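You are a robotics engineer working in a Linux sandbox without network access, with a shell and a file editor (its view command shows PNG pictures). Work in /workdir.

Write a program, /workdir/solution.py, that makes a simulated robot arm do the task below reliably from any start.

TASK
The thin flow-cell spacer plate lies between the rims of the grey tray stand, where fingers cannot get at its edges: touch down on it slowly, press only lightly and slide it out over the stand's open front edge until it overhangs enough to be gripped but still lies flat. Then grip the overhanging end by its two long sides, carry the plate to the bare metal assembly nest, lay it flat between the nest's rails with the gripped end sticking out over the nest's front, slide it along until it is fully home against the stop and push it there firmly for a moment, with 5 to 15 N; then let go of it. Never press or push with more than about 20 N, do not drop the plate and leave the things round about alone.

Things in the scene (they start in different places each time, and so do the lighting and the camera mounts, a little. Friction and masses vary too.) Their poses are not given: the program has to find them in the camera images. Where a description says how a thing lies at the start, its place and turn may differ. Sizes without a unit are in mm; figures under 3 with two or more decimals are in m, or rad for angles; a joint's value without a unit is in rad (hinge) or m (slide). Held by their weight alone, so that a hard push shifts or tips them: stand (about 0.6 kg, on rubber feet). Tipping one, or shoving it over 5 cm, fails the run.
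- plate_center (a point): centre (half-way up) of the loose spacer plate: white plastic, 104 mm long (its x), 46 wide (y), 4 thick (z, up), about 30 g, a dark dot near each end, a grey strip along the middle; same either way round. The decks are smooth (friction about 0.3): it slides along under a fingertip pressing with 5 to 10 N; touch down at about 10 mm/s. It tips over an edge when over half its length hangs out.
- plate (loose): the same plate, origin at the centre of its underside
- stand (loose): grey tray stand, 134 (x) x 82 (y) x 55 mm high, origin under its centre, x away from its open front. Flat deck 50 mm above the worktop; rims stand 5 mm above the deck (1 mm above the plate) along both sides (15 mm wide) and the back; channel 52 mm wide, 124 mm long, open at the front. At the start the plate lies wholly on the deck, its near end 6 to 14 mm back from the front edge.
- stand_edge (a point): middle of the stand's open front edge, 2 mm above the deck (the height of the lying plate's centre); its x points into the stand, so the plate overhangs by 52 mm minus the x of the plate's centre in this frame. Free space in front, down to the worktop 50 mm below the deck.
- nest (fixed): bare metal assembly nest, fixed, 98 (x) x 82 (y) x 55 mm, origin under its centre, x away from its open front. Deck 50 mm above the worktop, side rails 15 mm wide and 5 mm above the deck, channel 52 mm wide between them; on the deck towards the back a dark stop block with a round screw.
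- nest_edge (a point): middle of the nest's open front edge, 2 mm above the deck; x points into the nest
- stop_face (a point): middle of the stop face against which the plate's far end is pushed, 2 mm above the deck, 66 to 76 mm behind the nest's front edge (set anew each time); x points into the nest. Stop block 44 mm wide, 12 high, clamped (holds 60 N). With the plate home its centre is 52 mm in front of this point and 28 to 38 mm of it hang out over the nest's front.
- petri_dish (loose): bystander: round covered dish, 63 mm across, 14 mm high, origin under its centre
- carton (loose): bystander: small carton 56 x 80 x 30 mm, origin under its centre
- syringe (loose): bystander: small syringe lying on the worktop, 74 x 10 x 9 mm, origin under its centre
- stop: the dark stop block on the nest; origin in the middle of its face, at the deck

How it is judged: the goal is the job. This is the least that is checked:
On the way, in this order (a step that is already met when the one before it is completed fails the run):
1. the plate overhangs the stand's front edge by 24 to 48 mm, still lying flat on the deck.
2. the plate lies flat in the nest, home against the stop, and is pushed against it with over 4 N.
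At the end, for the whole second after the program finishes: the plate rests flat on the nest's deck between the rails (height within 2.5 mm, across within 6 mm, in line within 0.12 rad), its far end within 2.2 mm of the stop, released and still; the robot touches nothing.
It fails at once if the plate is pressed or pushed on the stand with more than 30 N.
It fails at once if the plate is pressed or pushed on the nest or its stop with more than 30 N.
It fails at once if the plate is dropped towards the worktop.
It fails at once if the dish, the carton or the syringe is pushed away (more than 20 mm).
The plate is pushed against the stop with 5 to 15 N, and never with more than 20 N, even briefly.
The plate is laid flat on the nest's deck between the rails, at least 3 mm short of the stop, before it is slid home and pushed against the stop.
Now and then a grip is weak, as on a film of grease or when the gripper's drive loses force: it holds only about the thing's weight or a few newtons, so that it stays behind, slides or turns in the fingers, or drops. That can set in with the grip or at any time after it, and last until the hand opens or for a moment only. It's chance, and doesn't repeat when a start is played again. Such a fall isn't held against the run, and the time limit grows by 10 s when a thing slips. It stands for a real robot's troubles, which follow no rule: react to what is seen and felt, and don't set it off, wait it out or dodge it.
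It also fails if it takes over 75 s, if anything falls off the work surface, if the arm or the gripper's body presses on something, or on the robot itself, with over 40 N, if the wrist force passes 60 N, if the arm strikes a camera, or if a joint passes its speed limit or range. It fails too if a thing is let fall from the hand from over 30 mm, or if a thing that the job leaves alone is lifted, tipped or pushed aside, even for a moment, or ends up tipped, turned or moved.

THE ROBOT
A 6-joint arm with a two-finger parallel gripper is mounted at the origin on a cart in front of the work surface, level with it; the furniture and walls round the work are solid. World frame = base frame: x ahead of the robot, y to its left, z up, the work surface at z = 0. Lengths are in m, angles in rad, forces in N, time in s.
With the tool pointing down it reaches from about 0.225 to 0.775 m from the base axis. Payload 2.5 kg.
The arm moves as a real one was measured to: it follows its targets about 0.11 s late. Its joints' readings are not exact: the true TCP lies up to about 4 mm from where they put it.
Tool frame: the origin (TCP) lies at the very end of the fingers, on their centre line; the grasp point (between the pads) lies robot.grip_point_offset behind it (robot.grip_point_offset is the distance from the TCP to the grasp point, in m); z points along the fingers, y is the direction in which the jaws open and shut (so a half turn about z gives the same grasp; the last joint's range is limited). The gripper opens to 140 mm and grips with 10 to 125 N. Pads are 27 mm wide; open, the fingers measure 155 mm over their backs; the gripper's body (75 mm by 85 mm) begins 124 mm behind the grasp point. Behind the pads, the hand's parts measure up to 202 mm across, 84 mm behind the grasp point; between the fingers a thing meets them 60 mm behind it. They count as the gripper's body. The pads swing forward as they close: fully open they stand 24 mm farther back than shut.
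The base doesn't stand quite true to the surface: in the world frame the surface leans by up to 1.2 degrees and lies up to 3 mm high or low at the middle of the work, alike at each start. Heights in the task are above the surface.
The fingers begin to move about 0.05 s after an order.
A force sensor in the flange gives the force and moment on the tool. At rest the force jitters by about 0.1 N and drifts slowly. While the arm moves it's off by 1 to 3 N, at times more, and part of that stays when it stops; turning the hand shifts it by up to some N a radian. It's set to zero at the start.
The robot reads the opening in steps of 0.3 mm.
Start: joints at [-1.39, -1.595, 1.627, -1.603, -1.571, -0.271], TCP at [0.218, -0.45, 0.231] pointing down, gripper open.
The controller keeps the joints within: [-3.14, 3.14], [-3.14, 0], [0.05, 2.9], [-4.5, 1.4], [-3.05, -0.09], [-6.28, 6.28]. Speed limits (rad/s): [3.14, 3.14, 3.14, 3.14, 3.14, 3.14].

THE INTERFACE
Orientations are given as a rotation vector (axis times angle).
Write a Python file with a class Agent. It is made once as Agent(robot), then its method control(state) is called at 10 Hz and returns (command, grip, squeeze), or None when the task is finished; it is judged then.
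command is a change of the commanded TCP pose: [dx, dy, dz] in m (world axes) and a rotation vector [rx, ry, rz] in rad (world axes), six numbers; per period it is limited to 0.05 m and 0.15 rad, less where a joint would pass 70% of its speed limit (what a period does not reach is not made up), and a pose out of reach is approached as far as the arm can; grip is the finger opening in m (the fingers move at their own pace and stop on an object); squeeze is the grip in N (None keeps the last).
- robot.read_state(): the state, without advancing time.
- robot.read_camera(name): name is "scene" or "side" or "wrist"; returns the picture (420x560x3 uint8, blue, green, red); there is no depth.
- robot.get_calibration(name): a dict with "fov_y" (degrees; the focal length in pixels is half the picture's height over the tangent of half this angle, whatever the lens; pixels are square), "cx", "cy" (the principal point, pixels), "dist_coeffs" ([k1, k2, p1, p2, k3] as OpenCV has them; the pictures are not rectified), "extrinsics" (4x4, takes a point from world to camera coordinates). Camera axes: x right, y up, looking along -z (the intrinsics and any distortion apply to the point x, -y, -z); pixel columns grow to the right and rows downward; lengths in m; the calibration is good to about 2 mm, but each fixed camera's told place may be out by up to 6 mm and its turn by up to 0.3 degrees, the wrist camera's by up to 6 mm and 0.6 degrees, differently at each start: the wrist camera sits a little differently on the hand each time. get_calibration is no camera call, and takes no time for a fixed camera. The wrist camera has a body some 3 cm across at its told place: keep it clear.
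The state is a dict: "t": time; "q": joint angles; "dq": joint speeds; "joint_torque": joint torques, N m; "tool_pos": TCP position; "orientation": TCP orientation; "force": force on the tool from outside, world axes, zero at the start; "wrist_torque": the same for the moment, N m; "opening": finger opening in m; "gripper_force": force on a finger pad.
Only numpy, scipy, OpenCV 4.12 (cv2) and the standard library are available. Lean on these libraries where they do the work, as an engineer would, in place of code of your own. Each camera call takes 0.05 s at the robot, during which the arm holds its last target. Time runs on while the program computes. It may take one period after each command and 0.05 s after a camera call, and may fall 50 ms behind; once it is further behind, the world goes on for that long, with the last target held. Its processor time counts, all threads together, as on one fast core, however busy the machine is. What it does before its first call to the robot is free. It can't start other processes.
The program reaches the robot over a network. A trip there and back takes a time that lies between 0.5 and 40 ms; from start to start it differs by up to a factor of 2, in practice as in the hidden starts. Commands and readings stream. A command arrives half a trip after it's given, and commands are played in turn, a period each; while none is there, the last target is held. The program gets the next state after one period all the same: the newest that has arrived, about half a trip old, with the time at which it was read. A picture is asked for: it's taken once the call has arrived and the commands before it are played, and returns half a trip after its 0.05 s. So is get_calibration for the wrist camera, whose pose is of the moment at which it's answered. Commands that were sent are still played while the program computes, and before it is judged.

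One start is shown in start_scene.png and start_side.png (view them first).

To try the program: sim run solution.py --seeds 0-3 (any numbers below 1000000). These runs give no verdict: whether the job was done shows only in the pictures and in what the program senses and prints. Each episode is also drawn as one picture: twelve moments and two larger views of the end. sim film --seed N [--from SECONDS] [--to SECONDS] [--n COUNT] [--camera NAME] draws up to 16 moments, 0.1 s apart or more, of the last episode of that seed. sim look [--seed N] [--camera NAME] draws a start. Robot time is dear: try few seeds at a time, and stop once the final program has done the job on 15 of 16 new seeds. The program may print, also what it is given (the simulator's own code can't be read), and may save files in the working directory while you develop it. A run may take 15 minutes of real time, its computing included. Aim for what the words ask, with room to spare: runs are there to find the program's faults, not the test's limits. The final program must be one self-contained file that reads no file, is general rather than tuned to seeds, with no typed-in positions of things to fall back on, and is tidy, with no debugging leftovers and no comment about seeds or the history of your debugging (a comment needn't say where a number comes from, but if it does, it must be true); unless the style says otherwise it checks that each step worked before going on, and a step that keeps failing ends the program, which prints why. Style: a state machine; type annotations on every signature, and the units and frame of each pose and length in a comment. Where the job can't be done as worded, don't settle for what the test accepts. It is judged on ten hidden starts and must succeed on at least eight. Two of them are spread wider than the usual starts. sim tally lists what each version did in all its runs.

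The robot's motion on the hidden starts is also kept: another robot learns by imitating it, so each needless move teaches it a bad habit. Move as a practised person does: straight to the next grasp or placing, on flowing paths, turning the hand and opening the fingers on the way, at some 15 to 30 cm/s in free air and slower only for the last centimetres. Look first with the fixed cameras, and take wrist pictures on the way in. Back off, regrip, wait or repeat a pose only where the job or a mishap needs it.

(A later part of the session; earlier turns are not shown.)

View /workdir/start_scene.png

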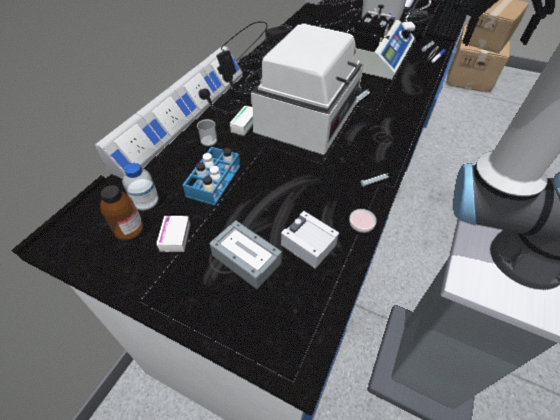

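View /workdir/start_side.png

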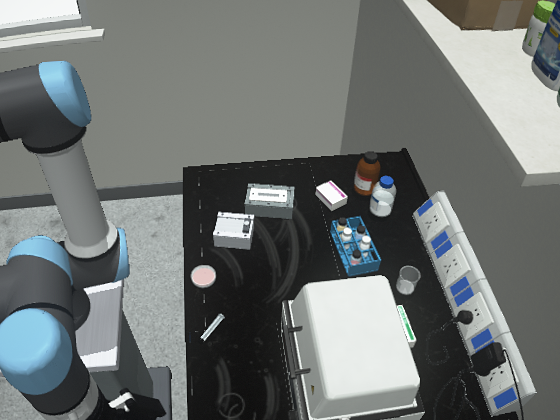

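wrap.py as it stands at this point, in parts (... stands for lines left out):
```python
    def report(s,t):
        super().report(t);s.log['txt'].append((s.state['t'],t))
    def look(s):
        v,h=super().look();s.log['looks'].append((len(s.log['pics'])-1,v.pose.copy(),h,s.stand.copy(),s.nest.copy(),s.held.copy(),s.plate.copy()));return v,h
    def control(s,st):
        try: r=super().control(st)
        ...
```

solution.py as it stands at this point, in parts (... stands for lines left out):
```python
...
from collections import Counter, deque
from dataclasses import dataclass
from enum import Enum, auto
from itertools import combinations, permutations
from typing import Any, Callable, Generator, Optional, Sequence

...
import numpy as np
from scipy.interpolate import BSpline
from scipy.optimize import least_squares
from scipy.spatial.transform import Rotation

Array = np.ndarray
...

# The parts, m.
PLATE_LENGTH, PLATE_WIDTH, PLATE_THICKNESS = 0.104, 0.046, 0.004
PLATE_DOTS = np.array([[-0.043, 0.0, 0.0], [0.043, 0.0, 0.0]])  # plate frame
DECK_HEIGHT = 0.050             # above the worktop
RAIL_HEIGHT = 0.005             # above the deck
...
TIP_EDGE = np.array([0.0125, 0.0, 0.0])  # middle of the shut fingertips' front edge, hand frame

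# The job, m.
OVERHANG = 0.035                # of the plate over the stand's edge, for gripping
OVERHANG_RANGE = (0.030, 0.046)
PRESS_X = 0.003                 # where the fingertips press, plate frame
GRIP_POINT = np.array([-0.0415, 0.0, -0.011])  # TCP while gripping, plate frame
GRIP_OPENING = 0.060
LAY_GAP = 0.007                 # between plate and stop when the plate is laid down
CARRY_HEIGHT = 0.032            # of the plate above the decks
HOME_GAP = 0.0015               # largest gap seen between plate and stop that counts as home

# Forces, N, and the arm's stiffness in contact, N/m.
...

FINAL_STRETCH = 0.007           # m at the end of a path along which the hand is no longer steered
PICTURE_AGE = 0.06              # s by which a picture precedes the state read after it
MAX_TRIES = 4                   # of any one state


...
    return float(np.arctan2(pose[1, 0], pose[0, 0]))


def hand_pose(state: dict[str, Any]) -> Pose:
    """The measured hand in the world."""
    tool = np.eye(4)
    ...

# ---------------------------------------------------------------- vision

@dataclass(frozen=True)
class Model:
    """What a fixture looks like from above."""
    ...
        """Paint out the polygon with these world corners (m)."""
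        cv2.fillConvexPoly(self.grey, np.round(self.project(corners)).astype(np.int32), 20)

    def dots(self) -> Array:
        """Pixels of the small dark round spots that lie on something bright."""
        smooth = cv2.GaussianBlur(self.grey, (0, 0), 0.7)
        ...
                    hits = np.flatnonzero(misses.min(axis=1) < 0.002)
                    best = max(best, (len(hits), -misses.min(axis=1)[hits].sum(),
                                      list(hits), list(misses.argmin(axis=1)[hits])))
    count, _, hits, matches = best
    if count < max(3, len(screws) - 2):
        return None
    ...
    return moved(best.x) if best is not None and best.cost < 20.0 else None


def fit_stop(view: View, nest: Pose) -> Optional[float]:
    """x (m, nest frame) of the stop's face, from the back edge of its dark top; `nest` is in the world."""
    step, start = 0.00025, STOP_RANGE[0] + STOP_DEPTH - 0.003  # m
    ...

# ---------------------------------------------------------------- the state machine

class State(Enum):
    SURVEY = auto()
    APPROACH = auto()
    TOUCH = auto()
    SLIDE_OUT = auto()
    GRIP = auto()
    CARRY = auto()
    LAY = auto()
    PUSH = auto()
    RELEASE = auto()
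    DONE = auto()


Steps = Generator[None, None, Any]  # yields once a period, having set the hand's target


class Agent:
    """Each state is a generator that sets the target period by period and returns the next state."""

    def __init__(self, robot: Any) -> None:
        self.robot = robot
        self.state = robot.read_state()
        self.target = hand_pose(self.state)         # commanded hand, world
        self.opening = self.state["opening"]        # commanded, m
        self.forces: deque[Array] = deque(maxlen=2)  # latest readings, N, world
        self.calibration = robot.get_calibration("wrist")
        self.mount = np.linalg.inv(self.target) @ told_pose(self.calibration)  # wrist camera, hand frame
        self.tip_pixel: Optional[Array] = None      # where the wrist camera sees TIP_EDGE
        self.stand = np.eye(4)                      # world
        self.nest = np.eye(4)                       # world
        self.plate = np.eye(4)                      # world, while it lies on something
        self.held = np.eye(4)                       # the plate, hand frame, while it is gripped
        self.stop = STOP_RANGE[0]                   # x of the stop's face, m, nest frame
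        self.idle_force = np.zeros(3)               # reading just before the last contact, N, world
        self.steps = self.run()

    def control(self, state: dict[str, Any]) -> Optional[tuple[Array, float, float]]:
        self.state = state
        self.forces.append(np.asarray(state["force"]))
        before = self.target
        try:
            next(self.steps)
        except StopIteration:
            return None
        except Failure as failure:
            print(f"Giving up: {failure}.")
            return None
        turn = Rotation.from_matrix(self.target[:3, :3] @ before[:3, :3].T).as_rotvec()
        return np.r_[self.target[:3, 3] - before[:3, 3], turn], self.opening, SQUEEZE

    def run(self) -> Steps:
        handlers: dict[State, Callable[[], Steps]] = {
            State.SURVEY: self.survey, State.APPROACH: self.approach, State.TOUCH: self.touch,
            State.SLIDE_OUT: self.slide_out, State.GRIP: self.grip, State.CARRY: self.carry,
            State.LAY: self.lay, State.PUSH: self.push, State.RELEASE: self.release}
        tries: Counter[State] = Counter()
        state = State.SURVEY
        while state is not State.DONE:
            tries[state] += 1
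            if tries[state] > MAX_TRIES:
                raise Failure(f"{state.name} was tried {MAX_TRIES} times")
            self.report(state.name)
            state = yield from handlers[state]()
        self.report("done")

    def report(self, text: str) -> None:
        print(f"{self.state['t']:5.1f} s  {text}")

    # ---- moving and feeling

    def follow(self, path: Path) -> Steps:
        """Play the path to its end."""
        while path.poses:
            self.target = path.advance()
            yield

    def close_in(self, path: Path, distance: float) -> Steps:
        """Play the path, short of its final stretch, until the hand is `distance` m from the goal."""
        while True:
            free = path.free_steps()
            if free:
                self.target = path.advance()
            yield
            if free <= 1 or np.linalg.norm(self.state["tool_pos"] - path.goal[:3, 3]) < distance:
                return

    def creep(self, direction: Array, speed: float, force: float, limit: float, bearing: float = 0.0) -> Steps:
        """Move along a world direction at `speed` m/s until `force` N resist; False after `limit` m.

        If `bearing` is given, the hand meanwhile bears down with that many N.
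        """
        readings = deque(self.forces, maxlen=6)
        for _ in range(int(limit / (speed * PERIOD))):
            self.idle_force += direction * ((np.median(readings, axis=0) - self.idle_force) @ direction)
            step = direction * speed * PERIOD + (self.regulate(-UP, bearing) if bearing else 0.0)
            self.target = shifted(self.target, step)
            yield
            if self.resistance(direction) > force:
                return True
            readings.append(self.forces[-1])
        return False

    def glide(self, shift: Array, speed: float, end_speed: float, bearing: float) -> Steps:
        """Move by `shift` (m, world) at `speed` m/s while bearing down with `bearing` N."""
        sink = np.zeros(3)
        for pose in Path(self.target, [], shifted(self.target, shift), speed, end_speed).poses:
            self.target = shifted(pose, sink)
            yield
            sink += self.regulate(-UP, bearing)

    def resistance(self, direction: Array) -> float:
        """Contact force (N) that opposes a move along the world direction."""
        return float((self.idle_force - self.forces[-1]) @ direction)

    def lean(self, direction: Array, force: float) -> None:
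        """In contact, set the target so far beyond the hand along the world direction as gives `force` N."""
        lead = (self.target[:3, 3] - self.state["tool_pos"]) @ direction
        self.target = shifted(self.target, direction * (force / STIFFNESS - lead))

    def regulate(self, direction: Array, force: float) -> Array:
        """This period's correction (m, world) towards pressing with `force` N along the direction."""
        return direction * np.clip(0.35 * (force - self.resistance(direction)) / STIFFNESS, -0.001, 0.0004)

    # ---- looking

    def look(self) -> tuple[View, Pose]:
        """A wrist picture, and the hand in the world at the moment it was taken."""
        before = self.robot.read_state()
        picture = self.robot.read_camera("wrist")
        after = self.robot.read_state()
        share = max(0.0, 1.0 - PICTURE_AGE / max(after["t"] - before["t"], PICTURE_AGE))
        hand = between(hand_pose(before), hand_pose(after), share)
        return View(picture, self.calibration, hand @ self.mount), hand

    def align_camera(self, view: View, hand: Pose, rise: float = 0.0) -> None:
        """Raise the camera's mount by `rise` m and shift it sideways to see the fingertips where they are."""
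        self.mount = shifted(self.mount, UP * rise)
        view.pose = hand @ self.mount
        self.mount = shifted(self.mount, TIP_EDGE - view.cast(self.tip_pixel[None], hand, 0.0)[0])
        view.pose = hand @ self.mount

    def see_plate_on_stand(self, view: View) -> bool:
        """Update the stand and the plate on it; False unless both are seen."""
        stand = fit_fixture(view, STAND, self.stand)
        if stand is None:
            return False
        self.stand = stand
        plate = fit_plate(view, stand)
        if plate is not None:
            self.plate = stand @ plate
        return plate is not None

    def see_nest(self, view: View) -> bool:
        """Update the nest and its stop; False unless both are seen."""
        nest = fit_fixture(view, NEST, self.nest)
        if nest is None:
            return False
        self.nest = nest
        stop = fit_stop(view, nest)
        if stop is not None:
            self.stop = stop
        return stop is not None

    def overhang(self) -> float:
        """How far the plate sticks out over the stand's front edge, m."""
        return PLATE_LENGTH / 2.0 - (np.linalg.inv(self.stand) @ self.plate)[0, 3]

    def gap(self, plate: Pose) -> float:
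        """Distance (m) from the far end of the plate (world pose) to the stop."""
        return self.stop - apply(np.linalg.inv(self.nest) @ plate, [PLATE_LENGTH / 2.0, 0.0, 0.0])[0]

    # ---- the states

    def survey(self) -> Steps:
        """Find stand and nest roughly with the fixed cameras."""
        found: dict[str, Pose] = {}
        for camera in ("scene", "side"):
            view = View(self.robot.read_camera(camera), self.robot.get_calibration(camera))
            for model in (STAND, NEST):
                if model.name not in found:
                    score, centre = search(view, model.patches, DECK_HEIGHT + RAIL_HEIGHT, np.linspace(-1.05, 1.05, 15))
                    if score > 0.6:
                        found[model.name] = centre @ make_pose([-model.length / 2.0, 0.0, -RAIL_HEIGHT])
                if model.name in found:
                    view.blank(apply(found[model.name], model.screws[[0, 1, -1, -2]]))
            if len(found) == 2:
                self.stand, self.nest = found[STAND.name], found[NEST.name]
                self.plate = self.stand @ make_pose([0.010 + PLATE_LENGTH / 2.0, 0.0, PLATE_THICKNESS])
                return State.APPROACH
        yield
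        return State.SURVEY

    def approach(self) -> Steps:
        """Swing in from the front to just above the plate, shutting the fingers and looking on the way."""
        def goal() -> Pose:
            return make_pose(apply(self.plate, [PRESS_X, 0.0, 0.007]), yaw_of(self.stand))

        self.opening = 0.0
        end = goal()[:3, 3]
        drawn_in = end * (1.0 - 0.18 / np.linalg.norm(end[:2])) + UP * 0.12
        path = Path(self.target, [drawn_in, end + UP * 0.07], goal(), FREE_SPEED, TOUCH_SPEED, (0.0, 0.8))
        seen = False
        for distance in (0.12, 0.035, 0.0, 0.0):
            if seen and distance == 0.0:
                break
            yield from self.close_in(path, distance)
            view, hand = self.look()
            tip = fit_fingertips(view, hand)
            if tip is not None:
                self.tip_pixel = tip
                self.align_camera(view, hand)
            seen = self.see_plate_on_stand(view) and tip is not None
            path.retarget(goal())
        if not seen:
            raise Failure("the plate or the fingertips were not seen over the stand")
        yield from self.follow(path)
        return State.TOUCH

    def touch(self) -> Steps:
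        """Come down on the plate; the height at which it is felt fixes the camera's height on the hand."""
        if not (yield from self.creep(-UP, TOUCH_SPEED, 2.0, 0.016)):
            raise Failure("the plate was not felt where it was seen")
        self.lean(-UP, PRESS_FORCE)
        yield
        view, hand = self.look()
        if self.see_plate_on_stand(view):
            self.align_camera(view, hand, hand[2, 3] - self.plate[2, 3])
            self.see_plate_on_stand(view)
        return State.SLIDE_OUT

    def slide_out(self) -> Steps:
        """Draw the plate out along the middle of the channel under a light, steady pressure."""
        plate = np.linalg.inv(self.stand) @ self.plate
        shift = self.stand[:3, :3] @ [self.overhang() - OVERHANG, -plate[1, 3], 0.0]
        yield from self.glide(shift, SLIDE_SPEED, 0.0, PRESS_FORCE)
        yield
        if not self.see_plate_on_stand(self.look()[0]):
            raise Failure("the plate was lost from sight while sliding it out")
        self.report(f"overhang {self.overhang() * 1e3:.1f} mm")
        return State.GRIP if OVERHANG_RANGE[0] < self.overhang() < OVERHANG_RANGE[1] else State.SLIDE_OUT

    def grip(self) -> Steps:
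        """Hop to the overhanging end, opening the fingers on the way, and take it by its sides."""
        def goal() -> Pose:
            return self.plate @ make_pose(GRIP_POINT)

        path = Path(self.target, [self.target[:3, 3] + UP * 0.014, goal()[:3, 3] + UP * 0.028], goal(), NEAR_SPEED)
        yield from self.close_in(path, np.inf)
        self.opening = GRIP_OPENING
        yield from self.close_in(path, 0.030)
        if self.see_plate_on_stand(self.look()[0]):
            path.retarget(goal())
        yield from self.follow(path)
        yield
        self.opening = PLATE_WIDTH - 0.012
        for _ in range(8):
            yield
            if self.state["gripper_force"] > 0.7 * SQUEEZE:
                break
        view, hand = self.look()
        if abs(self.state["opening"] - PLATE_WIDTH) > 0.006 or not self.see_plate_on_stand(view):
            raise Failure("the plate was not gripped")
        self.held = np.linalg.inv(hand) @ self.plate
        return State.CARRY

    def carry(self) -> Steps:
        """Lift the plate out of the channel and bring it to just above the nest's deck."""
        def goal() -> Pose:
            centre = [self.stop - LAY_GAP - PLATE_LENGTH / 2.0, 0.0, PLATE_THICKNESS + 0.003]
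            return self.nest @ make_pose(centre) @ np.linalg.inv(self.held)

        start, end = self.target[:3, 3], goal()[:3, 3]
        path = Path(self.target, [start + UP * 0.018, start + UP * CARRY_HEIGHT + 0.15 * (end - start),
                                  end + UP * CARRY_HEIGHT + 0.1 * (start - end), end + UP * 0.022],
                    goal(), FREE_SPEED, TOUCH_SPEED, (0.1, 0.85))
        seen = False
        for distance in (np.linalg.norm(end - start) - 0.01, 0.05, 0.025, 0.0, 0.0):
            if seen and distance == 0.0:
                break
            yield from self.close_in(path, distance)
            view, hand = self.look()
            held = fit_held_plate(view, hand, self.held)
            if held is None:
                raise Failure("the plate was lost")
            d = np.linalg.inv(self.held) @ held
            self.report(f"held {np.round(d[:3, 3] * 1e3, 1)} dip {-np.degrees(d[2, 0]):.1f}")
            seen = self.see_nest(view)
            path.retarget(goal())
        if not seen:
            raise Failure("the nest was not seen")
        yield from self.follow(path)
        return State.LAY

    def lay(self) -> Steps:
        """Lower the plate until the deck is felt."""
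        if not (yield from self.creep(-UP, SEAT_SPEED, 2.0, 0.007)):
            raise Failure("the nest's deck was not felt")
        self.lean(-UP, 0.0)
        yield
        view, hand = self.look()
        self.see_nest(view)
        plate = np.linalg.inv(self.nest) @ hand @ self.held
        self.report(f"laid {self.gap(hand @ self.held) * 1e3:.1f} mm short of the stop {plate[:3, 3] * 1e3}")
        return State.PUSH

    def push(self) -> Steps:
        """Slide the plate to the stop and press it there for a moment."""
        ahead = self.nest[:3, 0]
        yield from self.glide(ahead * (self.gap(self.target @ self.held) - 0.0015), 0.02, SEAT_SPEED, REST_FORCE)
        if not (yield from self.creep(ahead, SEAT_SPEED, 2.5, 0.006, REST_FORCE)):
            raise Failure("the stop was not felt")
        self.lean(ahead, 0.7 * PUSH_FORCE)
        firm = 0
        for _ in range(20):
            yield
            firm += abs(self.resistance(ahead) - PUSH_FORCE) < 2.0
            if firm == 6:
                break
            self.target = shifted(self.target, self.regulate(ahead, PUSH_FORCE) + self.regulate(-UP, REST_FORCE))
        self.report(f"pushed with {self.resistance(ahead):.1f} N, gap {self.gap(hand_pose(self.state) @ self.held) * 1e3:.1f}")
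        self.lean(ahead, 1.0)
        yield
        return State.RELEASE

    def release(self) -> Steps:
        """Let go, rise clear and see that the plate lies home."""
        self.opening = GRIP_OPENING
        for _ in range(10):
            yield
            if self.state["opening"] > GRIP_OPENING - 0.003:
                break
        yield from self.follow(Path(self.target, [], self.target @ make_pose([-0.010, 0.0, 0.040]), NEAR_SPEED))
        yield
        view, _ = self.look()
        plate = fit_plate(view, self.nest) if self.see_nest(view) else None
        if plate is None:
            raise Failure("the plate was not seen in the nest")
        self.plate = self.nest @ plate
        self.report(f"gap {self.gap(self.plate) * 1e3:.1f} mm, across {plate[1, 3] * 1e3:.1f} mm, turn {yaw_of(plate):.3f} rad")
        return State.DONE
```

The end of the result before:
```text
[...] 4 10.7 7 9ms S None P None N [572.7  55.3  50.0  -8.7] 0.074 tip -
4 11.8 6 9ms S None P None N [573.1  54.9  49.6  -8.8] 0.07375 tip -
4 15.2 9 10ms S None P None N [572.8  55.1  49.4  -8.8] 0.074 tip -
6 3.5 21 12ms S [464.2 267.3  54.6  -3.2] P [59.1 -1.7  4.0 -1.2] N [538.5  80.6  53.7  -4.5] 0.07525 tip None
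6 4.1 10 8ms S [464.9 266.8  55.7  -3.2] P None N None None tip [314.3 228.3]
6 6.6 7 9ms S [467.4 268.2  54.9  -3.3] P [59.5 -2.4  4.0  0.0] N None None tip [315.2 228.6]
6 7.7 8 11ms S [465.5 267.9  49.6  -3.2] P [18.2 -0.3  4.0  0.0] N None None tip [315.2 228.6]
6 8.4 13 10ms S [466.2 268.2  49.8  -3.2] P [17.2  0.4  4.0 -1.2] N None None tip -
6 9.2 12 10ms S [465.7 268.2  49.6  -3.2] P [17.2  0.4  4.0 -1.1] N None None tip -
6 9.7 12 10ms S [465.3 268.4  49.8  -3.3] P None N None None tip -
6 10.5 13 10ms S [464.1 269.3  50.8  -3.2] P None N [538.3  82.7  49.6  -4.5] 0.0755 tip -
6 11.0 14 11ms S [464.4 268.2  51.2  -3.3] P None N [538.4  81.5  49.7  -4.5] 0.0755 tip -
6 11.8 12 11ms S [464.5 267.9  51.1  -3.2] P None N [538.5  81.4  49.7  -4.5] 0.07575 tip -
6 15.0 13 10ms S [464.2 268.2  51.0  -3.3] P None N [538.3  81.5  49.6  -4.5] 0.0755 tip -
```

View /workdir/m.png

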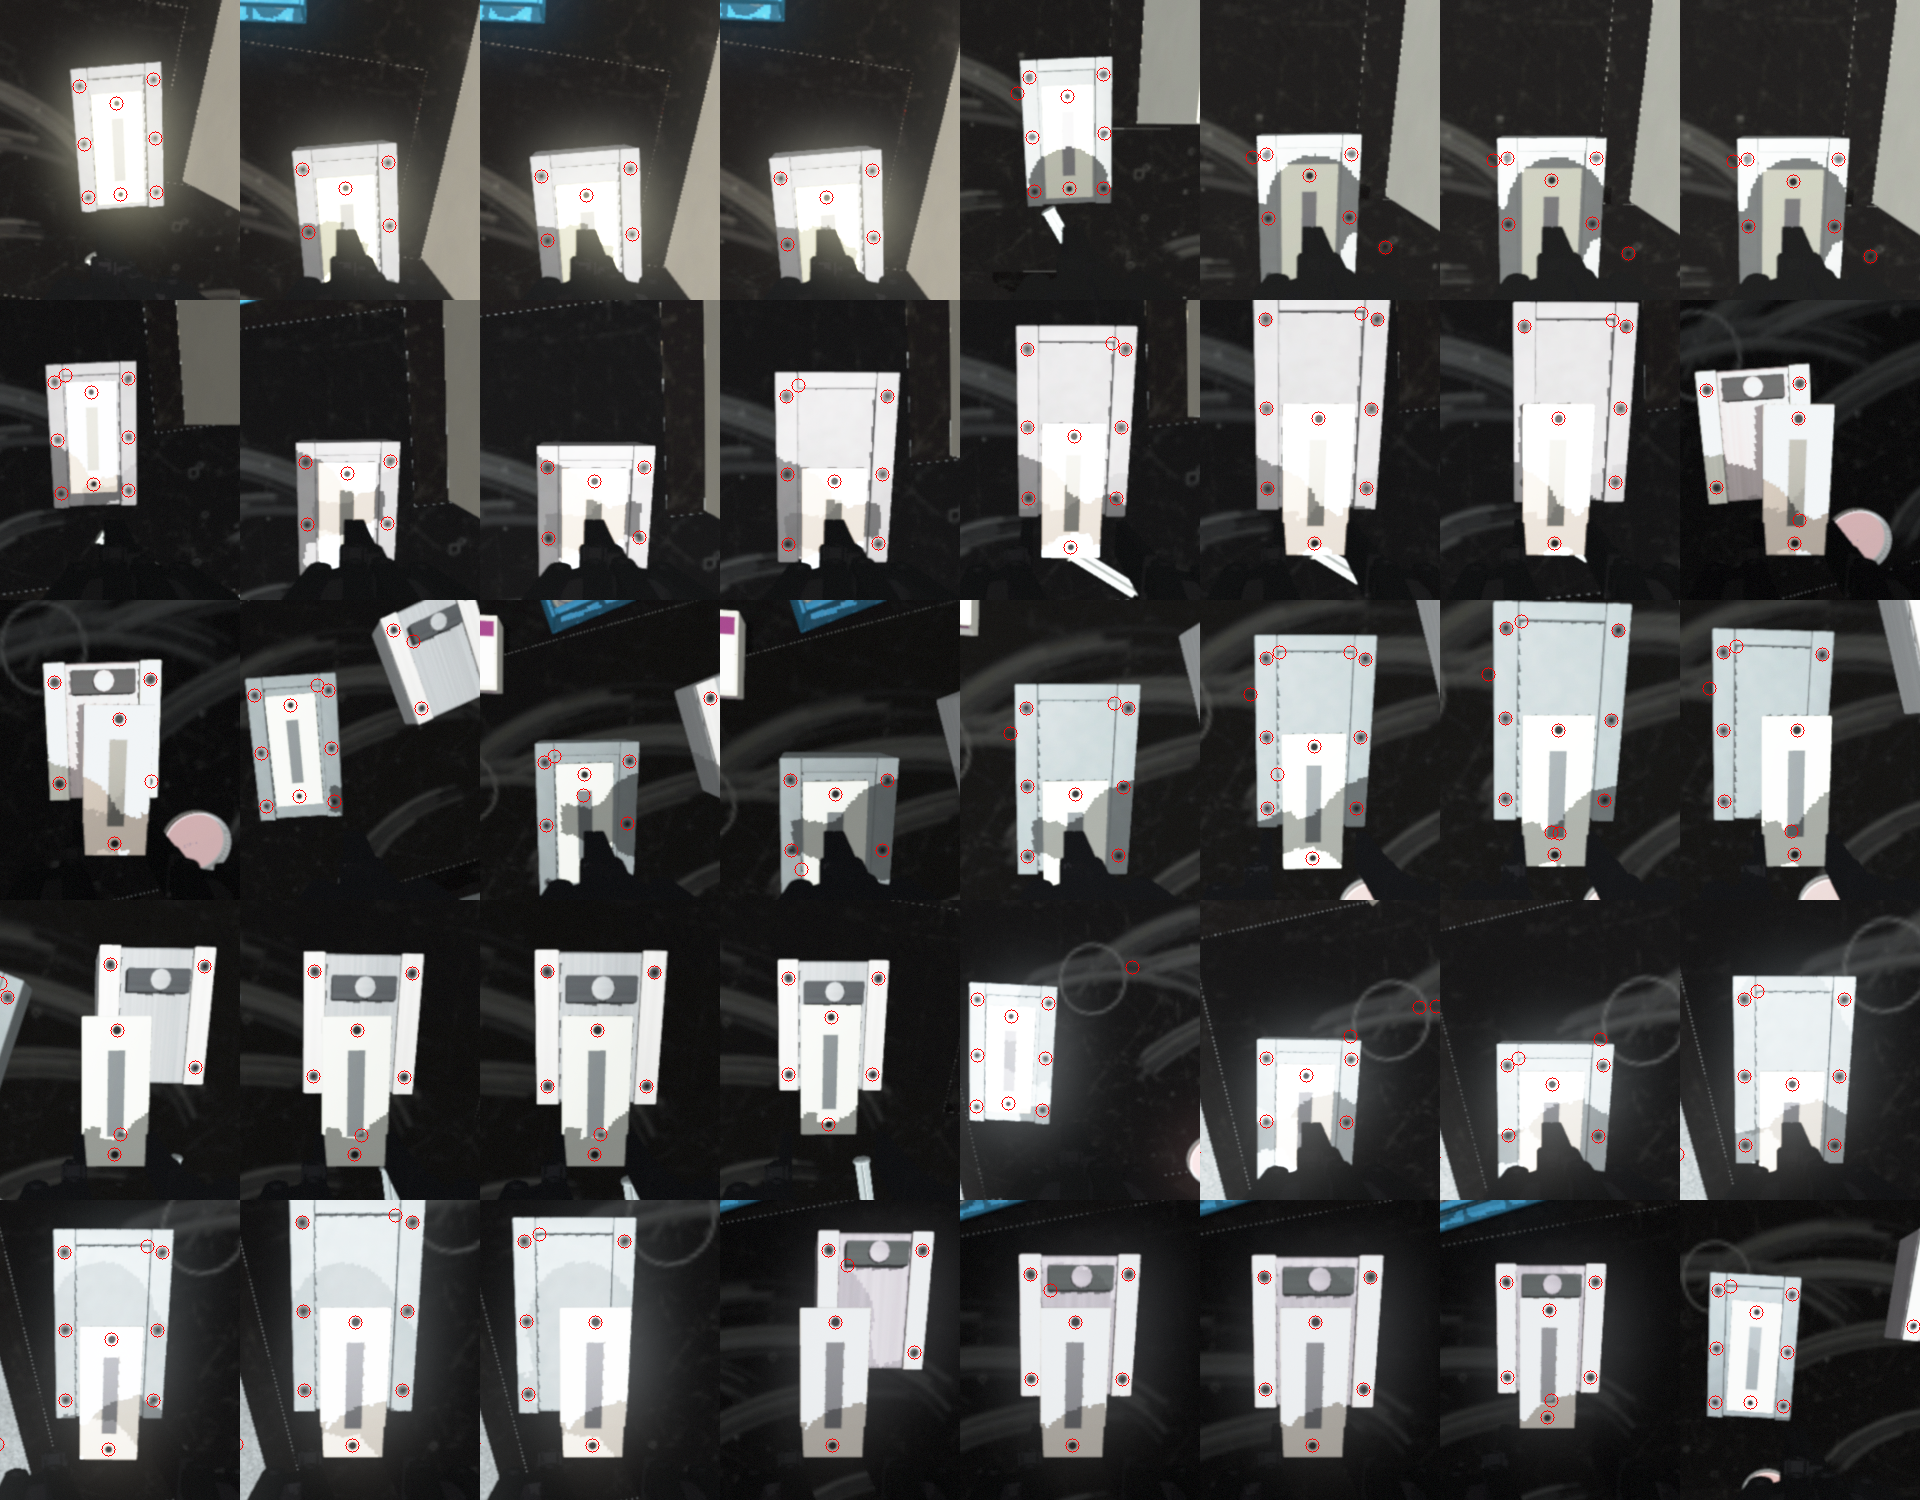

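```bash
cd /workdir; python3 - <<'E'
s=open('solution.py').read()
def rep(a,b,new):
    global s
    i=s.index(a);j=s.index(b,i) if b else len(s);s=s[:i]+new+s[j:]
rep('    count, _, hits, matches = best','def fit_stop(','''    _, _, hits, matches = best

    def residuals(x: Array) -> Array:
        misses = view.project(apply(guess @ make_pose(x[:3], *x[3:]), model.screws[hits])) - pixels[matches]
        return np.r_[misses.ravel() / 0.15, x[4:] / 0.008]

    while len(hits) >= max(3, len(screws) - 2):
        fit = least_squares(residuals, np.zeros(6), method="lm", max_nfev=60)
        misses = np.linalg.norm(fit.fun[:-2].reshape(-1, 2), axis=1)
        if misses.max() < 4.0:
            pose = guess @ make_pose(fit.x[:3], *fit.x[3:])
            return make_pose(pose[:3, 3], yaw_of(pose))
        del hits[misses.argmax()], matches[misses.argmax()]
    return None


def fit_plate(view: View, fixture: Pose, guess: Optional[Pose] = None) -> Optional[Pose]:
    """The plate in the world, from its dots, lying in the channel of the fixture (world).

    While the fingers hide the near dot, the far one will do, if a guess (world) says where to look.
    """
    seen = view.cast(view.dots(), fixture, PLATE_THICKNESS)
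    seen = seen[(np.abs(seen[:, 1]) < 0.012) & (seen[:, 0] > -0.06) & (seen[:, 0] < 0.12)]
    pairs = [(abs(np.linalg.norm(far - near) - DOT_SPAN), near, far)
             for near, far in permutations(seen, 2) if far[0] > near[0]]
    error, near, far = min(pairs, key=lambda pair: pair[0], default=(np.inf, None, None))
    if error < 0.002:
        return fixture @ make_pose((near + far) / 2.0, np.arctan2(*(far - near)[1::-1]))
    if guess is None or len(seen) == 0:
        return None
    guess = np.linalg.inv(fixture) @ guess
    offsets = seen - apply(guess, PLATE_DOTS[1])
    offset = offsets[np.linalg.norm(offsets, axis=1).argmin()]
    return fixture @ shifted(guess, offset) if -0.008 < offset[0] < 0.050 and abs(offset[1]) < 0.005 else None


def fit_held_plate(view: View, hand: Pose, gripped: Pose) -> Optional[Pose]:
    """The plate in the hand frame, given the hand (world) and the plate as it was gripped (hand frame).

    Between the pads it can only slide in their plane and turn about the line through them.
    """
    pixels = view.dots()
    if len(pixels) < 2:
        return None

    def moved(x: Array) -> Pose:
        return gripped @ make_pose(PIVOT + [x[0], 0.0, x[1]], 0.0, x[2]) @ make_pose(-PIVOT)

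    def residuals(x: Array, pair: Array) -> Array:
        misses = view.project(apply(hand @ moved(x), PLATE_DOTS)) - pixels[pair]
        return np.r_[misses.ravel() / 0.25, x / (0.01, 0.002, 1.0)]

    slide, dip = (grid.reshape(-1, 1) for grid in np.meshgrid(np.arange(-0.03, 0.024, 0.001), np.arange(-0.2, 1.8, 0.02)))
    arms = PLATE_DOTS[:, 0] - PIVOT[0]
    trials = PIVOT + np.stack([slide + arms * np.cos(dip), 0.0 * slide * arms, -arms * np.sin(dip)], axis=-1) - PIVOT * UP
    misses, nearest = cKDTree(pixels).query(view.project(apply(hand @ gripped, trials)).reshape(-1, 2, 2))
    best = np.argmin((misses ** 2).sum(axis=1) + (slide[:, 0] / 0.02) ** 2 + dip[:, 0] ** 2)
    fit = least_squares(residuals, [slide[best, 0], 0.0, dip[best, 0]], args=(nearest[best],), method="lm", max_nfev=40)
    return moved(fit.x) if fit.cost < 25.0 else None


''')
s=s.replace("from scipy.spatial.transform","from scipy.spatial import cKDTree\nfrom scipy.spatial.transform")
s=s.replace("PLATE_DOTS = np.array([[-0.043, 0.0, 0.0], [0.043, 0.0, 0.0]])  # plate frame","""DOT_SPAN = 0.086
PLATE_DOTS = np.array([[-DOT_SPAN / 2.0, 0.0, 0.0], [DOT_SPAN / 2.0, 0.0, 0.0]])  # plate frame
PLATE_TIP = np.array([PLATE_LENGTH / 2.0, 0.0, -PLATE_THICKNESS])  # lower edge of the far end, plate frame""")
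s=s.replace("GRIP_OPENING = 0.060","PIVOT = np.array([-0.0400, 0.0, 0.0])          # middle of the gripped stretch, plate frame\nGRIP_OPENING = 0.060")
s=s.replace("LAY_GAP = 0.007 ","LAY_GAP = 0.006 ").replace("CARRY_HEIGHT = 0.032","CARRY_HEIGHT = 0.034")
s=s.replace('''def hand_pose(''','''def dip_of(pose: Pose) -> float:
    """Angle (rad) by which the pose's x axis points below the level of its parent frame."""
    return float(np.arctan2(-pose[2, 0], pose[2, 2]))


def hand_pose(''')
rep('class State(Enum)',None,open('/dev/stdin').read() if 0 else '')
s+='''class State(Enum):
    SURVEY = auto()
    APPROACH = auto()
    TOUCH = auto()
    SLIDE_OUT = auto()
    REACH = auto()
    GRIP = auto()
    CARRY = auto()
    LAY = auto()
    PUSH = auto()
    RELEASE = auto()
    SET_DOWN = auto()  # from here on: only after a mishap
    REGRIP = auto()
    FIND = auto()
    DONE = auto()


Steps = Generator[None, None, Any]  # yields once a period, having set the hand's target


class Agent:
    """Each state is a generator that sets the target period by period and returns the next state."""

    def __init__(self, robot: Any) -> None:
        self.robot = robot
        self.state = robot.read_state()
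        self.target = hand_pose(self.state)         # commanded hand, world
        self.opening = self.state["opening"]        # commanded, m
        self.squeeze = SQUEEZE                      # commanded, N
        self.forces: deque[Array] = deque(maxlen=2)  # latest readings, N, world
        self.idle_force = np.zeros(3)               # reading without contact, N, world
        self.calibration = robot.get_calibration("wrist")
        self.mount = np.linalg.inv(self.target) @ told_pose(self.calibration)  # wrist camera, hand frame
        self.tip_pixel = np.zeros(2)                # where the wrist camera sees TIP_EDGE
        self.fixtures: dict[Model, Pose] = {}       # world
        self.stop = STOP_RANGE[0]                   # x of the stop's face, m, nest frame
        self.support: Optional[Model] = STAND       # what the plate last lay on; None for the worktop
        self.plate = np.eye(4)                      # world, where it last lay
        self.gripped = np.eye(4)                    # the plate, hand frame, as it was gripped
        self.held = np.eye(4)                       # the plate, hand frame, as last seen
        self.steps = self.run()

    def control(self, state: dict[str, Any]) -> Optional[tuple[Array, float, float]]:
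        self.state = state
        self.forces.append(np.asarray(state["force"]))
        before = self.target
        try:
            next(self.steps)
        except StopIteration:
            return None
        except Failure as failure:
            self.report(f"giving up: {failure}")
            return None
        turn = Rotation.from_matrix(self.target[:3, :3] @ before[:3, :3].T).as_rotvec()
        return np.r_[self.target[:3, 3] - before[:3, 3], turn], self.opening, self.squeeze

    def run(self) -> Steps:
        handlers: dict[State, Callable[[], Steps]] = {
            State.SURVEY: self.survey, State.APPROACH: self.approach, State.TOUCH: self.touch,
            State.SLIDE_OUT: self.slide_out, State.REACH: self.reach, State.GRIP: self.grip,
            State.CARRY: self.carry, State.LAY: self.lay, State.PUSH: self.push, State.RELEASE: self.release,
            State.SET_DOWN: self.set_down, State.REGRIP: self.regrip, State.FIND: self.find}
        tries: Counter[State] = Counter()
        state = State.SURVEY
        while state is not State.DONE:
            tries[state] += 1
            if tries[state] > MAX_TRIES:
                raise Failure(f"{state.name} was tried {MAX_TRIES} times")
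            self.report(state.name)
            state = yield from handlers[state]()
        self.report("done")

    def report(self, text: str) -> None:
        print(f"{self.state['t']:5.1f} s  {text}")

    # ---- moving and feeling

    def follow(self, path: Path) -> Steps:
        """Play the path to its end."""
        while path.poses:
            self.target = path.advance()
            yield

    def close_in(self, path: Path, arrived: Callable[[], bool]) -> Steps:
        """Play the path for a period or more, until `arrived` says so or only its final stretch is left."""
        while True:
            free = path.free_steps()
            if free:
                self.target = path.advance()
            yield
            if free <= 1 or arrived():
                return

    def within(self, path: Path, distance: float) -> bool:
        """Whether the hand is nearer than `distance` m to the path's goal."""
        return bool(np.linalg.norm(self.state["tool_pos"] - path.goal[:3, 3]) < distance)

    def creep(self, direction: Array, speed: float, force: float, limit: float, bearing: float = 0.0) -> Steps:
        """Move along a world direction at `speed` m/s until `force` N resist; False after `limit` m.

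        If `bearing` is given, the hand meanwhile bears down with that many N.
        """
        readings = deque(self.forces, maxlen=8)
        for _ in range(round(limit / (speed * PERIOD))):
            self.idle_force += direction * ((np.median(readings, axis=0) - self.idle_force) @ direction)
            step = direction * speed * PERIOD + (self.regulate(-UP, bearing) if bearing else 0.0)
            self.target = shifted(self.target, step)
            yield
            if self.resistance(direction) > force:
                return True
            readings.append(self.forces[-1])
        return False

    def glide(self, shift: Array, speed: float, end_speed: float, bearing: float) -> Steps:
        """Move by `shift` (m, world) at `speed` m/s while bearing down with `bearing` N."""
        sink = np.zeros(3)
        for pose in Path(self.target, [], shifted(self.target, shift), speed, end_speed).poses:
            self.target = shifted(pose, sink)
            yield
            sink += self.regulate(-UP, bearing)

    def resistance(self, direction: Array) -> float:
        """Contact force (N) that opposes a move along the world direction."""
        return float((self.idle_force - self.forces[-1]) @ direction)

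    def lean(self, direction: Array, force: float) -> None:
        """In contact, set the target so far beyond the hand along the world direction as gives `force` N."""
        lead = (self.target[:3, 3] - self.state["tool_pos"]) @ direction
        self.target = shifted(self.target, direction * (force / STIFFNESS - lead))

    def regulate(self, direction: Array, force: float) -> Array:
        """This period's correction (m, world) towards pressing with `force` N along the direction."""
        return direction * np.clip(0.4 * (force - self.resistance(direction)) / STIFFNESS, -0.001, 0.0004)

    def let_go(self) -> Steps:
        """Open the fingers clear of the plate."""
        self.opening = GRIP_OPENING
        for _ in range(10):
            yield
            if self.state["opening"] > GRIP_OPENING - 0.003:
                return
        raise Failure("the fingers did not open")

    def hand_is_empty(self) -> bool:
        return self.state["opening"] < PLATE_WIDTH - 0.009

    def grip_is_firm(self) -> bool:
        return not self.hand_is_empty() and self.state["gripper_force"] > 0.8 * self.squeeze

    def plate_has_slipped(self) -> bool:
        """Whether the plate was last seen turned or shifted in the fingers."""
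        change = np.linalg.inv(self.gripped) @ self.held
        return abs(dip_of(change)) > SLIP_ANGLE or abs(apply(change, PIVOT)[0] - PIVOT[0]) > SLIP_SHIFT

    # ---- looking

    def look(self) -> tuple[View, Pose]:
        """A wrist picture, and the hand in the world at the moment it was taken."""
        before = self.robot.read_state()
        picture = self.robot.read_camera("wrist")
        after = self.robot.read_state()
        share = max(0.0, 1.0 - PICTURE_AGE / max(after["t"] - before["t"], PICTURE_AGE))
        hand = between(hand_pose(before), hand_pose(after), share)
        return View(picture, self.calibration, hand @ self.mount), hand

    def align_camera(self, view: View, hand: Pose, rise: float) -> None:
        """Raise the camera's mount by `rise` m and shift it sideways to see the fingertips where they are."""
        self.mount = shifted(self.mount, UP * rise)
        view.pose = hand @ self.mount
        self.mount = shifted(self.mount, TIP_EDGE - view.cast(self.tip_pixel[None], hand, 0.0)[0])
        view.pose = hand @ self.mount

    def see_fixture(self, view: View, model: Model) -> bool:
        """Update the stand, or the nest with its stop; False if it is not seen."""
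        fixture = fit_fixture(view, model, self.fixtures[model])
        if fixture is None:
            return False
        if model is self.support:
            self.plate = fixture @ np.linalg.inv(self.fixtures[model]) @ self.plate
        self.fixtures[model] = fixture
        if model is NEST:
            stop = fit_stop(view, fixture)
            if stop is None:
                return False
            self.stop = stop
        return True

    def see_plate(self, view: View, model: Model, half_hidden: bool = False) -> bool:
        """Update a fixture and the plate lying in its channel; False unless both are seen."""
        if not self.see_fixture(view, model):
            return False
        plate = fit_plate(view, self.fixtures[model], self.plate if half_hidden else None)
        if plate is not None:
            self.plate, self.support = plate, model
        return plate is not None

    def see_held_plate(self, view: View, hand: Pose) -> bool:
        """Update the plate in the fingers; False if it is not seen there."""
        held = fit_held_plate(view, hand, self.gripped)
        if held is not None:
            self.held = held
            d = np.linalg.inv(self.gripped) @ held
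            self.report(f"held {np.round((apply(d, PIVOT) - PIVOT) * 1e3, 1)} dip {np.degrees(dip_of(d)):.1f} F {self.state['gripper_force']:.0f}")
        return held is not None

    def overhang(self) -> float:
        """How far the plate sticks out over the front edge of what it lies on, m."""
        return PLATE_LENGTH / 2.0 - (np.linalg.inv(self.fixtures[self.support]) @ self.plate)[0, 3]

    def gap(self, plate: Pose) -> float:
        """Distance (m) from the far end of the plate (world) to the stop."""
        return self.stop - apply(np.linalg.inv(self.fixtures[NEST]) @ plate, PLATE_TIP)[0]

    # ---- the job

    def survey(self) -> Steps:
        """Find stand and nest roughly with the fixed cameras."""
        for camera in ("scene", "side"):
            view = View(self.robot.read_camera(camera), self.robot.get_calibration(camera))
            for model in (STAND, NEST):
                if model not in self.fixtures:
                    score, centre = search(view, model.patches, DECK_HEIGHT + RAIL_HEIGHT, np.linspace(-1.05, 1.05, 15))
                    if score < 0.6:
                        continue
                    self.fixtures[model] = centre @ make_pose([-model.length / 2.0, 0.0, -RAIL_HEIGHT])
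                view.blank(apply(self.fixtures[model], model.screws[[0, 1, -1, -2]]))
            if len(self.fixtures) == 2:
                self.plate = self.fixtures[STAND] @ make_pose([0.010 + PLATE_LENGTH / 2.0, 0.0, PLATE_THICKNESS])
                return State.APPROACH
        yield
        return State.SURVEY

    def approach(self) -> Steps:
        """Swing in from the robot's side to just above the plate, shutting the fingers and looking on the way."""
        def goal() -> Pose:
            return make_pose(apply(self.plate, [PRESS_X, 0.0, 0.006]), yaw_of(self.fixtures[STAND]))

        self.opening = 0.0
        end = goal()[:3, 3]
        drawn_in = end * (1.0 - 0.18 / np.linalg.norm(end[:2])) + UP * 0.12
        path = Path(self.target, [drawn_in, end + UP * 0.07], goal(), FREE_SPEED, TOUCH_SPEED, (0.0, 0.8))
        for distance in (0.12, 0.035, 0.0, 0.0):
            yield from self.close_in(path, lambda: self.within(path, distance))
            view, hand = self.look()
            tip = fit_fingertips(view, hand) if self.within(path, 0.05) else None
            if tip is not None and self.see_fixture(view, STAND):
                # Until the plate is felt, the camera's word on its height counts as much as the drawing's.
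                self.tip_pixel = tip
                self.align_camera(view, hand, (DECK_HEIGHT - self.fixtures[STAND][2, 3]) / 2.0)
            seen = self.see_plate(view, STAND, half_hidden=True)
            path.retarget(goal())
            if seen and tip is not None:
                yield from self.follow(path)
                return State.TOUCH
        raise Failure("the plate and the fingertips were not seen over the stand")

    def touch(self) -> Steps:
        """Come down on the plate; the height at which it is felt fixes the camera's height on the hand."""
        if not (yield from self.creep(-UP, TOUCH_SPEED, 2.0, 0.016)):
            raise Failure("the plate was not felt where it was seen")
        self.lean(-UP, PRESS_FORCE)
        yield
        view, hand = self.look()
        self.see_fixture(view, STAND)
        self.align_camera(view, hand, hand[2, 3] - self.plate[2, 3])
        self.see_plate(view, STAND, half_hidden=True)
        return State.SLIDE_OUT

    def slide_out(self) -> Steps:
        """Draw the plate out along the middle of the channel under a light, steady pressure."""
        stand = self.fixtures[STAND]
        across = (np.linalg.inv(stand) @ self.plate)[1, 3]
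        shift = stand[:3, :3] @ [self.overhang() - OVERHANG, -across, 0.0]
        yield from self.glide(shift, SLIDE_SPEED, 0.0, PRESS_FORCE)
        yield
        self.plate = shifted(self.plate, shift)
        if not self.see_plate(self.look()[0], STAND, half_hidden=True):
            raise Failure("the plate was lost from sight while sliding it out")
        self.report(f"overhang {self.overhang() * 1e3:.1f} mm")
        return State.REACH if self.overhang() > LEAST_OVERHANG else State.SLIDE_OUT

    def reach(self) -> Steps:
        """Hop to the overhanging end, opening the fingers on the way."""
        def goal() -> Pose:
            return self.plate @ make_pose(GRIP_POINT)

        path = Path(self.target, [self.target[:3, 3] + UP * 0.014, goal()[:3, 3] + UP * 0.028], goal(), NEAR_SPEED)
        yield from self.close_in(path, lambda: True)
        self.opening = GRIP_OPENING
        yield from self.close_in(path, lambda: self.within(path, 0.030))
        if self.see_plate(self.look()[0], self.support):
            path.retarget(goal())
        yield from self.follow(path)
        yield
        return State.GRIP

    def grip(self) -> Steps:
        """Take the plate by its long sides and note how it sits in the hand."""
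        self.opening, self.squeeze = PLATE_WIDTH - 0.012, SQUEEZE
        for _ in range(6):
            yield
            if self.grip_is_firm():
                break
        else:
            self.report("the grip is not firm")
            return State.REGRIP
        view, hand = self.look()
        self.see_plate(view, self.support)
        self.held = self.gripped = np.linalg.inv(hand) @ self.plate
        return State.PUSH if self.support is NEST else State.CARRY

    def lay_goal(self) -> Pose:
        """The upright hand (world) that holds the plate's far end just above its place on the nest's deck."""
        turn = make_pose(np.zeros(3), -np.arctan2(self.held[1, 0], np.hypot(self.held[0, 0], self.held[2, 0])))
        tip = apply(turn @ self.held, PLATE_TIP)
        lowest = min(tip[2], apply(self.held, PIVOT - UP * PLATE_THICKNESS)[2])
        return self.fixtures[NEST] @ shifted(turn, [self.stop - LAY_GAP - tip[0], -tip[1], HOVER - lowest])

    def carry(self) -> Steps:
        """Lift the plate straight out, bring it over to the nest and watch it in the fingers on the way."""
        start, end = self.target[:3, 3], self.lay_goal()[:3, 3]
        level = end[2] + CARRY_HEIGHT - HOVER
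        over_start, over_end = np.r_[start[:2], level], np.r_[end[:2], level]
        vias = [0.6 * start + 0.4 * over_start, over_start, 0.7 * over_start + 0.3 * over_end,
                0.15 * over_start + 0.85 * over_end, over_end - UP * 0.008]
        path = Path(self.target, vias, self.lay_goal(), FREE_SPEED, SEAT_SPEED, (0.12, 0.85))

        yield from self.close_in(path, lambda: self.state["tool_pos"][2] > start[2] + 0.007)
        if not self.see_held_plate(*self.look()) or self.plate_has_slipped() or not self.grip_is_firm():
            self.report("the plate does not come up with the hand")
            yield from self.follow(Path(self.target, [], self.plate @ np.linalg.inv(self.gripped), SLIDE_SPEED))
            return State.REGRIP
        seen = False
        for distance in (0.055, 0.025, 0.0, 0.0):
            if seen and distance == 0.0:
                break
            yield from self.close_in(path, lambda: self.within(path, distance) or self.hand_is_empty())
            view, hand = self.look()
            if self.hand_is_empty() or not self.see_held_plate(view, hand):
                return State.FIND
            seen = self.see_fixture(view, NEST) or seen
            path.retarget(self.lay_goal())
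        if not seen:
            raise Failure("the nest was not seen")
        yield from self.follow(path)
        return State.SET_DOWN if self.plate_has_slipped() or not self.grip_is_firm() else State.LAY

    def lay(self) -> Steps:
        """Lower the plate until the deck is felt."""
        felt = yield from self.creep(-UP, SEAT_SPEED, 2.0, HOVER + 0.003)
        if felt:
            self.lean(-UP, 0.0)
        yield
        view, hand = self.look()
        self.see_fixture(view, NEST)
        if not self.see_held_plate(view, hand):
            return State.REGRIP
        if self.plate_has_slipped():
            return State.SET_DOWN
        self.plate, self.support = hand @ self.held, NEST
        self.report(f"laid {self.gap(self.plate) * 1e3:.1f} mm short of the stop")
        return State.PUSH if felt and self.grip_is_firm() else State.REGRIP

    def push(self) -> Steps:
        """Slide the plate to the stop and press it there for a moment."""
        ahead = self.fixtures[NEST][:3, 0]
        way = self.gap(self.plate) - 0.0015
        if way > 0.001:
            yield from self.glide(ahead * way, 0.02, SEAT_SPEED, REST_FORCE)
        if not (yield from self.creep(ahead, SEAT_SPEED, 2.5, 0.005, REST_FORCE)):
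            self.report("the stop was not felt")
            return State.REGRIP
        self.lean(ahead, PUSH_FORCE)
        contact, firm = self.state["tool_pos"] @ ahead, 0
        for _ in range(20):
            yield
            firm = firm + 1 if abs(self.resistance(ahead) - PUSH_FORCE) < 2.5 else 0
            if firm == 6 or self.state["tool_pos"] @ ahead > contact + 0.0015:
                break
            self.target = shifted(self.target, self.regulate(ahead, PUSH_FORCE) + self.regulate(-UP, REST_FORCE))
        self.report(f"pushed with {self.resistance(ahead):.1f} N")
        self.lean(ahead, 0.0)
        yield
        return State.RELEASE if firm == 6 else State.REGRIP

    def release(self) -> Steps:
        """Let go, rise clear and see that the plate lies home."""
        yield from self.let_go()
        yield from self.follow(Path(self.target, [], self.target @ make_pose([-0.008, 0.0, 0.035]), NEAR_SPEED))
        if not self.see_plate(self.look()[0], NEST):
            return State.FIND
        plate = np.linalg.inv(self.fixtures[NEST]) @ self.plate
        self.report(f"gap {self.gap(self.plate) * 1e3:.1f} mm, across {plate[1, 3] * 1e3:.1f} mm, turn {yaw_of(plate):.3f} rad")
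        return State.DONE if abs(self.gap(self.plate)) < HOME_GAP else State.REACH

    # ---- mishaps

    def set_down(self) -> Steps:
        """Rest the far end of a slipped plate on the nest's deck and swing the gripped end down about it."""
        nest = self.fixtures[NEST]
        arm = self.held[:3, :3] @ (PLATE_TIP - PIVOT + UP * PLATE_THICKNESS)  # pivot to far end, m, hand frame
        length = np.linalg.norm(arm)
        start = self.target
        height = apply(start @ self.held, PIVOT - UP * PLATE_THICKNESS)[2] - nest[2, 3]  # of the gripped end, m
        self.squeeze = LOOSE_SQUEEZE
        yield
        self.idle_force = np.mean(self.forces, axis=0)
        drop = 0.0
        while drop < height + 0.0005 and self.resistance(-UP) < 6.0:
            drop += np.clip(0.2 * (height - drop), SEAT_SPEED * PERIOD, 0.003)
            back = np.sqrt(max(length ** 2 - (height - drop) ** 2, 0.0)) - arm[0]
            self.target = start @ make_pose([-max(back, 0.0), 0.0, -drop])
            yield
        self.lean(-UP, 0.0)
        return State.REGRIP

    def regrip(self) -> Steps:
        """Open the fingers where they are and set them to the plate afresh."""
        yield from self.let_go()
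        view, _ = self.look()
        if not (self.see_plate(view, NEST) or self.see_plate(view, STAND)):
            return State.FIND
        self.report(f"overhang {self.overhang() * 1e3:.1f} mm")
        yield from self.follow(Path(self.target, [], self.plate @ make_pose(GRIP_POINT), SLIDE_SPEED))
        yield
        self.idle_force = np.mean(self.forces, axis=0)
        return State.GRIP

    def find(self) -> Steps:
        for _ in range(8):
            yield
        self.look()
        raise Failure("the plate was lost")
'''
s=s.replace("@dataclass(frozen=True)","@dataclass(frozen=True, eq=False)")
s=s.replace("OVERHANG_RANGE = (0.030, 0.046)","LEAST_OVERHANG = 0.029")
s=s.replace("OVERHANG = 0.035 ","OVERHANG = 0.036 ")
s=s.replace("HOME_GAP =","HOVER = 0.003\nSLIP_ANGLE, SLIP_SHIFT = 0.05, 0.002\nLOOSE_SQUEEZE = 20.0\nHOME_GAP =",1)
s=s.replace("MAX_TRIES = 4 ","MAX_TRIES = 6 ")
s=s.replace("    def dots(self)","    @cached_property\n    def dots(self)").replace(".dots()",".dots").replace("from itertools","from functools import cached_property\nfrom itertools")
open('solution.py','w').write(s)
E
sed -i 's/s.stand.copy(),s.nest.copy()/s.fixtures[STAND].copy(),s.fixtures[NEST].copy()/' wrap.py; sed -i 's/v.dots()/v.dots/' off.py
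cat > go.sh <<'E'
#!/bin/bash
cat solution.py wrap.py $EXTRA > dev.py
for s in "$@"; do rm -f data/last.pkl; sim run dev.py --seeds $s | grep -v '^1 run' | sed -E 's/ +/ /g; s/peaks.*\{/{/; s/ s / /; s/printed://; s/seed [0-9]+ drawn, picture: .workdir.//' | tr '\n' '|'; echo; echo; mv data/last.pkl data/run$s.pkl; done
E
./go.sh 1 3 5 7 8 9
```

```text
seed 1: ran (15.55 s, 0.28 of it while the program computed)| {'wrist_N': 10.8, 'joint_speed': 0.28}| | 0.0 SURVEY| 0.0 APPROACH| 3.8 TOUCH| 5.0 SLIDE_OUT| 6.1 overhang 35.0 mm| 6.1 REACH| 7.4 GRIP| 7.6 CARRY| 7.9 held [ 0. 0. -0.] dip 0.0 F 41| 9.8 held [-0. 0. -0.] dip 0.0 F 41| 10.1 held [-0. 0. -0.] dip 0.0 F 41| 10.4 LAY| 11.2 held [-0.2 0. -0.9] dip -2.0 F 41| 11.2 laid 6.1 mm short of the stop| 11.2 PUSH| 13.3 pushed with 8.5 N| 13.4 RELEASE| 14.2 gap -0.1 mm, across -0.5 mm, turn 0.002 rad| 14.2 done|pics/film_36_1.png|

seed 3: ran (15.52 s, 0.27 of it while the program computed)| {'wrist_N': 16.02, 'joint_speed': 0.28}| | 0.0 SURVEY| 0.0 APPROACH| 3.6 TOUCH| 5.0 SLIDE_OUT| 6.1 overhang 34.8 mm| 6.1 REACH| 7.3 GRIP| 7.5 CARRY| 7.9 held [-0.1 -0. -0.5] dip 0.3 F 41| 9.7 held [-0. -0. -0.5] dip 1.4 F 41| 9.9 held [ 0. -0. -0.] dip 0.0 F 41| 10.4 LAY| 11.2 held [-0.1 0. -0.4] dip -1.2 F 41| 11.2 laid 6.3 mm short of the stop| 11.2 PUSH| 13.3 pushed with 8.5 N| 13.4 RELEASE| 14.2 gap -0.2 mm, across -0.1 mm, turn 0.003 rad| 14.2 done|pics/film_37_3.png|

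seed 5: ran (15.19 s, 0.28 of it while the program computed)| {'wrist_N': 12.14, 'joint_speed': 0.29}| | 0.0 SURVEY| 0.0 APPROACH| 3.7 TOUCH| 4.7 SLIDE_OUT| 6.0 overhang 34.3 mm| 6.0 REACH| 7.2 GRIP| 7.4 CARRY| 7.8 held [-0.1 -0. -0.7] dip 0.2 F 41| 9.3 held [-0.1 0. -0.5] dip 0.2 F 41| 9.5 held [-0.1 0. -0.5] dip 0.3 F 41| 9.9 LAY| 11.0 held [-0.1 0. -0.5] dip -1.0 F 41| 11.0 laid 6.2 mm short of the stop| 11.0 PUSH| 12.9 pushed with 8.5 N| 13.0 RELEASE| 13.8 gap -0.2 mm, across -0.5 mm, turn 0.000 rad| 13.8 done|pics/film_38_5.png|

seed 7: ran (15.52 s, 0.29 of it while the program computed)| {'wrist_N': 11.44, 'joint_speed': 0.25}| | 0.0 SURVEY| 0.0 APPROACH| 3.8 TOUCH| 5.1 SLIDE_OUT| 6.3 overhang 34.6 mm| 6.3 REACH| 7.5 GRIP| 7.8 CARRY| 8.1 held [-0. 0. -0.] dip 0.0 F 41| 9.7 held [ 0. 0. -0.] dip 0.0 F 41| 9.9 held [ 0. 0. -0.] dip 0.0 F 41| 10.3 LAY| 11.2 held [-0.1 0. -0.4] dip -0.9 F 41| 11.2 laid 6.4 mm short of the stop| 11.2 PUSH| 13.3 pushed with 8.5 N| 13.4 RELEASE| 14.2 gap -0.3 mm, across -0.4 mm, turn 0.001 rad| 14.2 done|pics/film_39_7.png|

seed 8: ran (16.28 s, 0.28 of it while the program computed)| {'wrist_N': 12.36, 'joint_speed': 0.31}| | 0.0 SURVEY| 0.0 APPROACH| 4.4 TOUCH| 5.6 SLIDE_OUT| 6.8 overhang 34.6 mm| 6.8 REACH| 8.1 GRIP| 8.3 CARRY| 8.7 held [-0. 0. -0.5] dip 0.6 F 41| 9.9 held [-0. -0. -0.5] dip 0.6 F 41| 10.2 held [-0. -0. -0.5] dip 0.7 F 41| 10.6 LAY| 11.8 held [-0. 0. -0.] dip -0.0 F 41| 11.8 laid 6.0 mm short of the stop| 11.8 PUSH| 14.0 pushed with 8.6 N| 14.1 RELEASE| 14.9 gap -0.1 mm, across 0.1 mm, turn -0.001 rad| 14.9 done|pics/film_40_8.png|

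seed 9: ran (11.44 s, 0.29 of it while the program computed)| {'wrist_N': 10.91, 'joint_speed': 0.26}| | 0.0 SURVEY| 0.0 APPROACH| 4.0 TOUCH| 5.3 SLIDE_OUT| 6.6 overhang 34.8 mm| 6.6 REACH| 7.8 GRIP| 8.0 CARRY| 8.3 held [ -0.3 -0. -10.1] dip -1.3 F 0| 8.3 the plate does not come up with the hand| 9.0 REGRIP| 9.2 FIND| 10.1 giving up: the plate was lost|pics/film_41_9.png|
```

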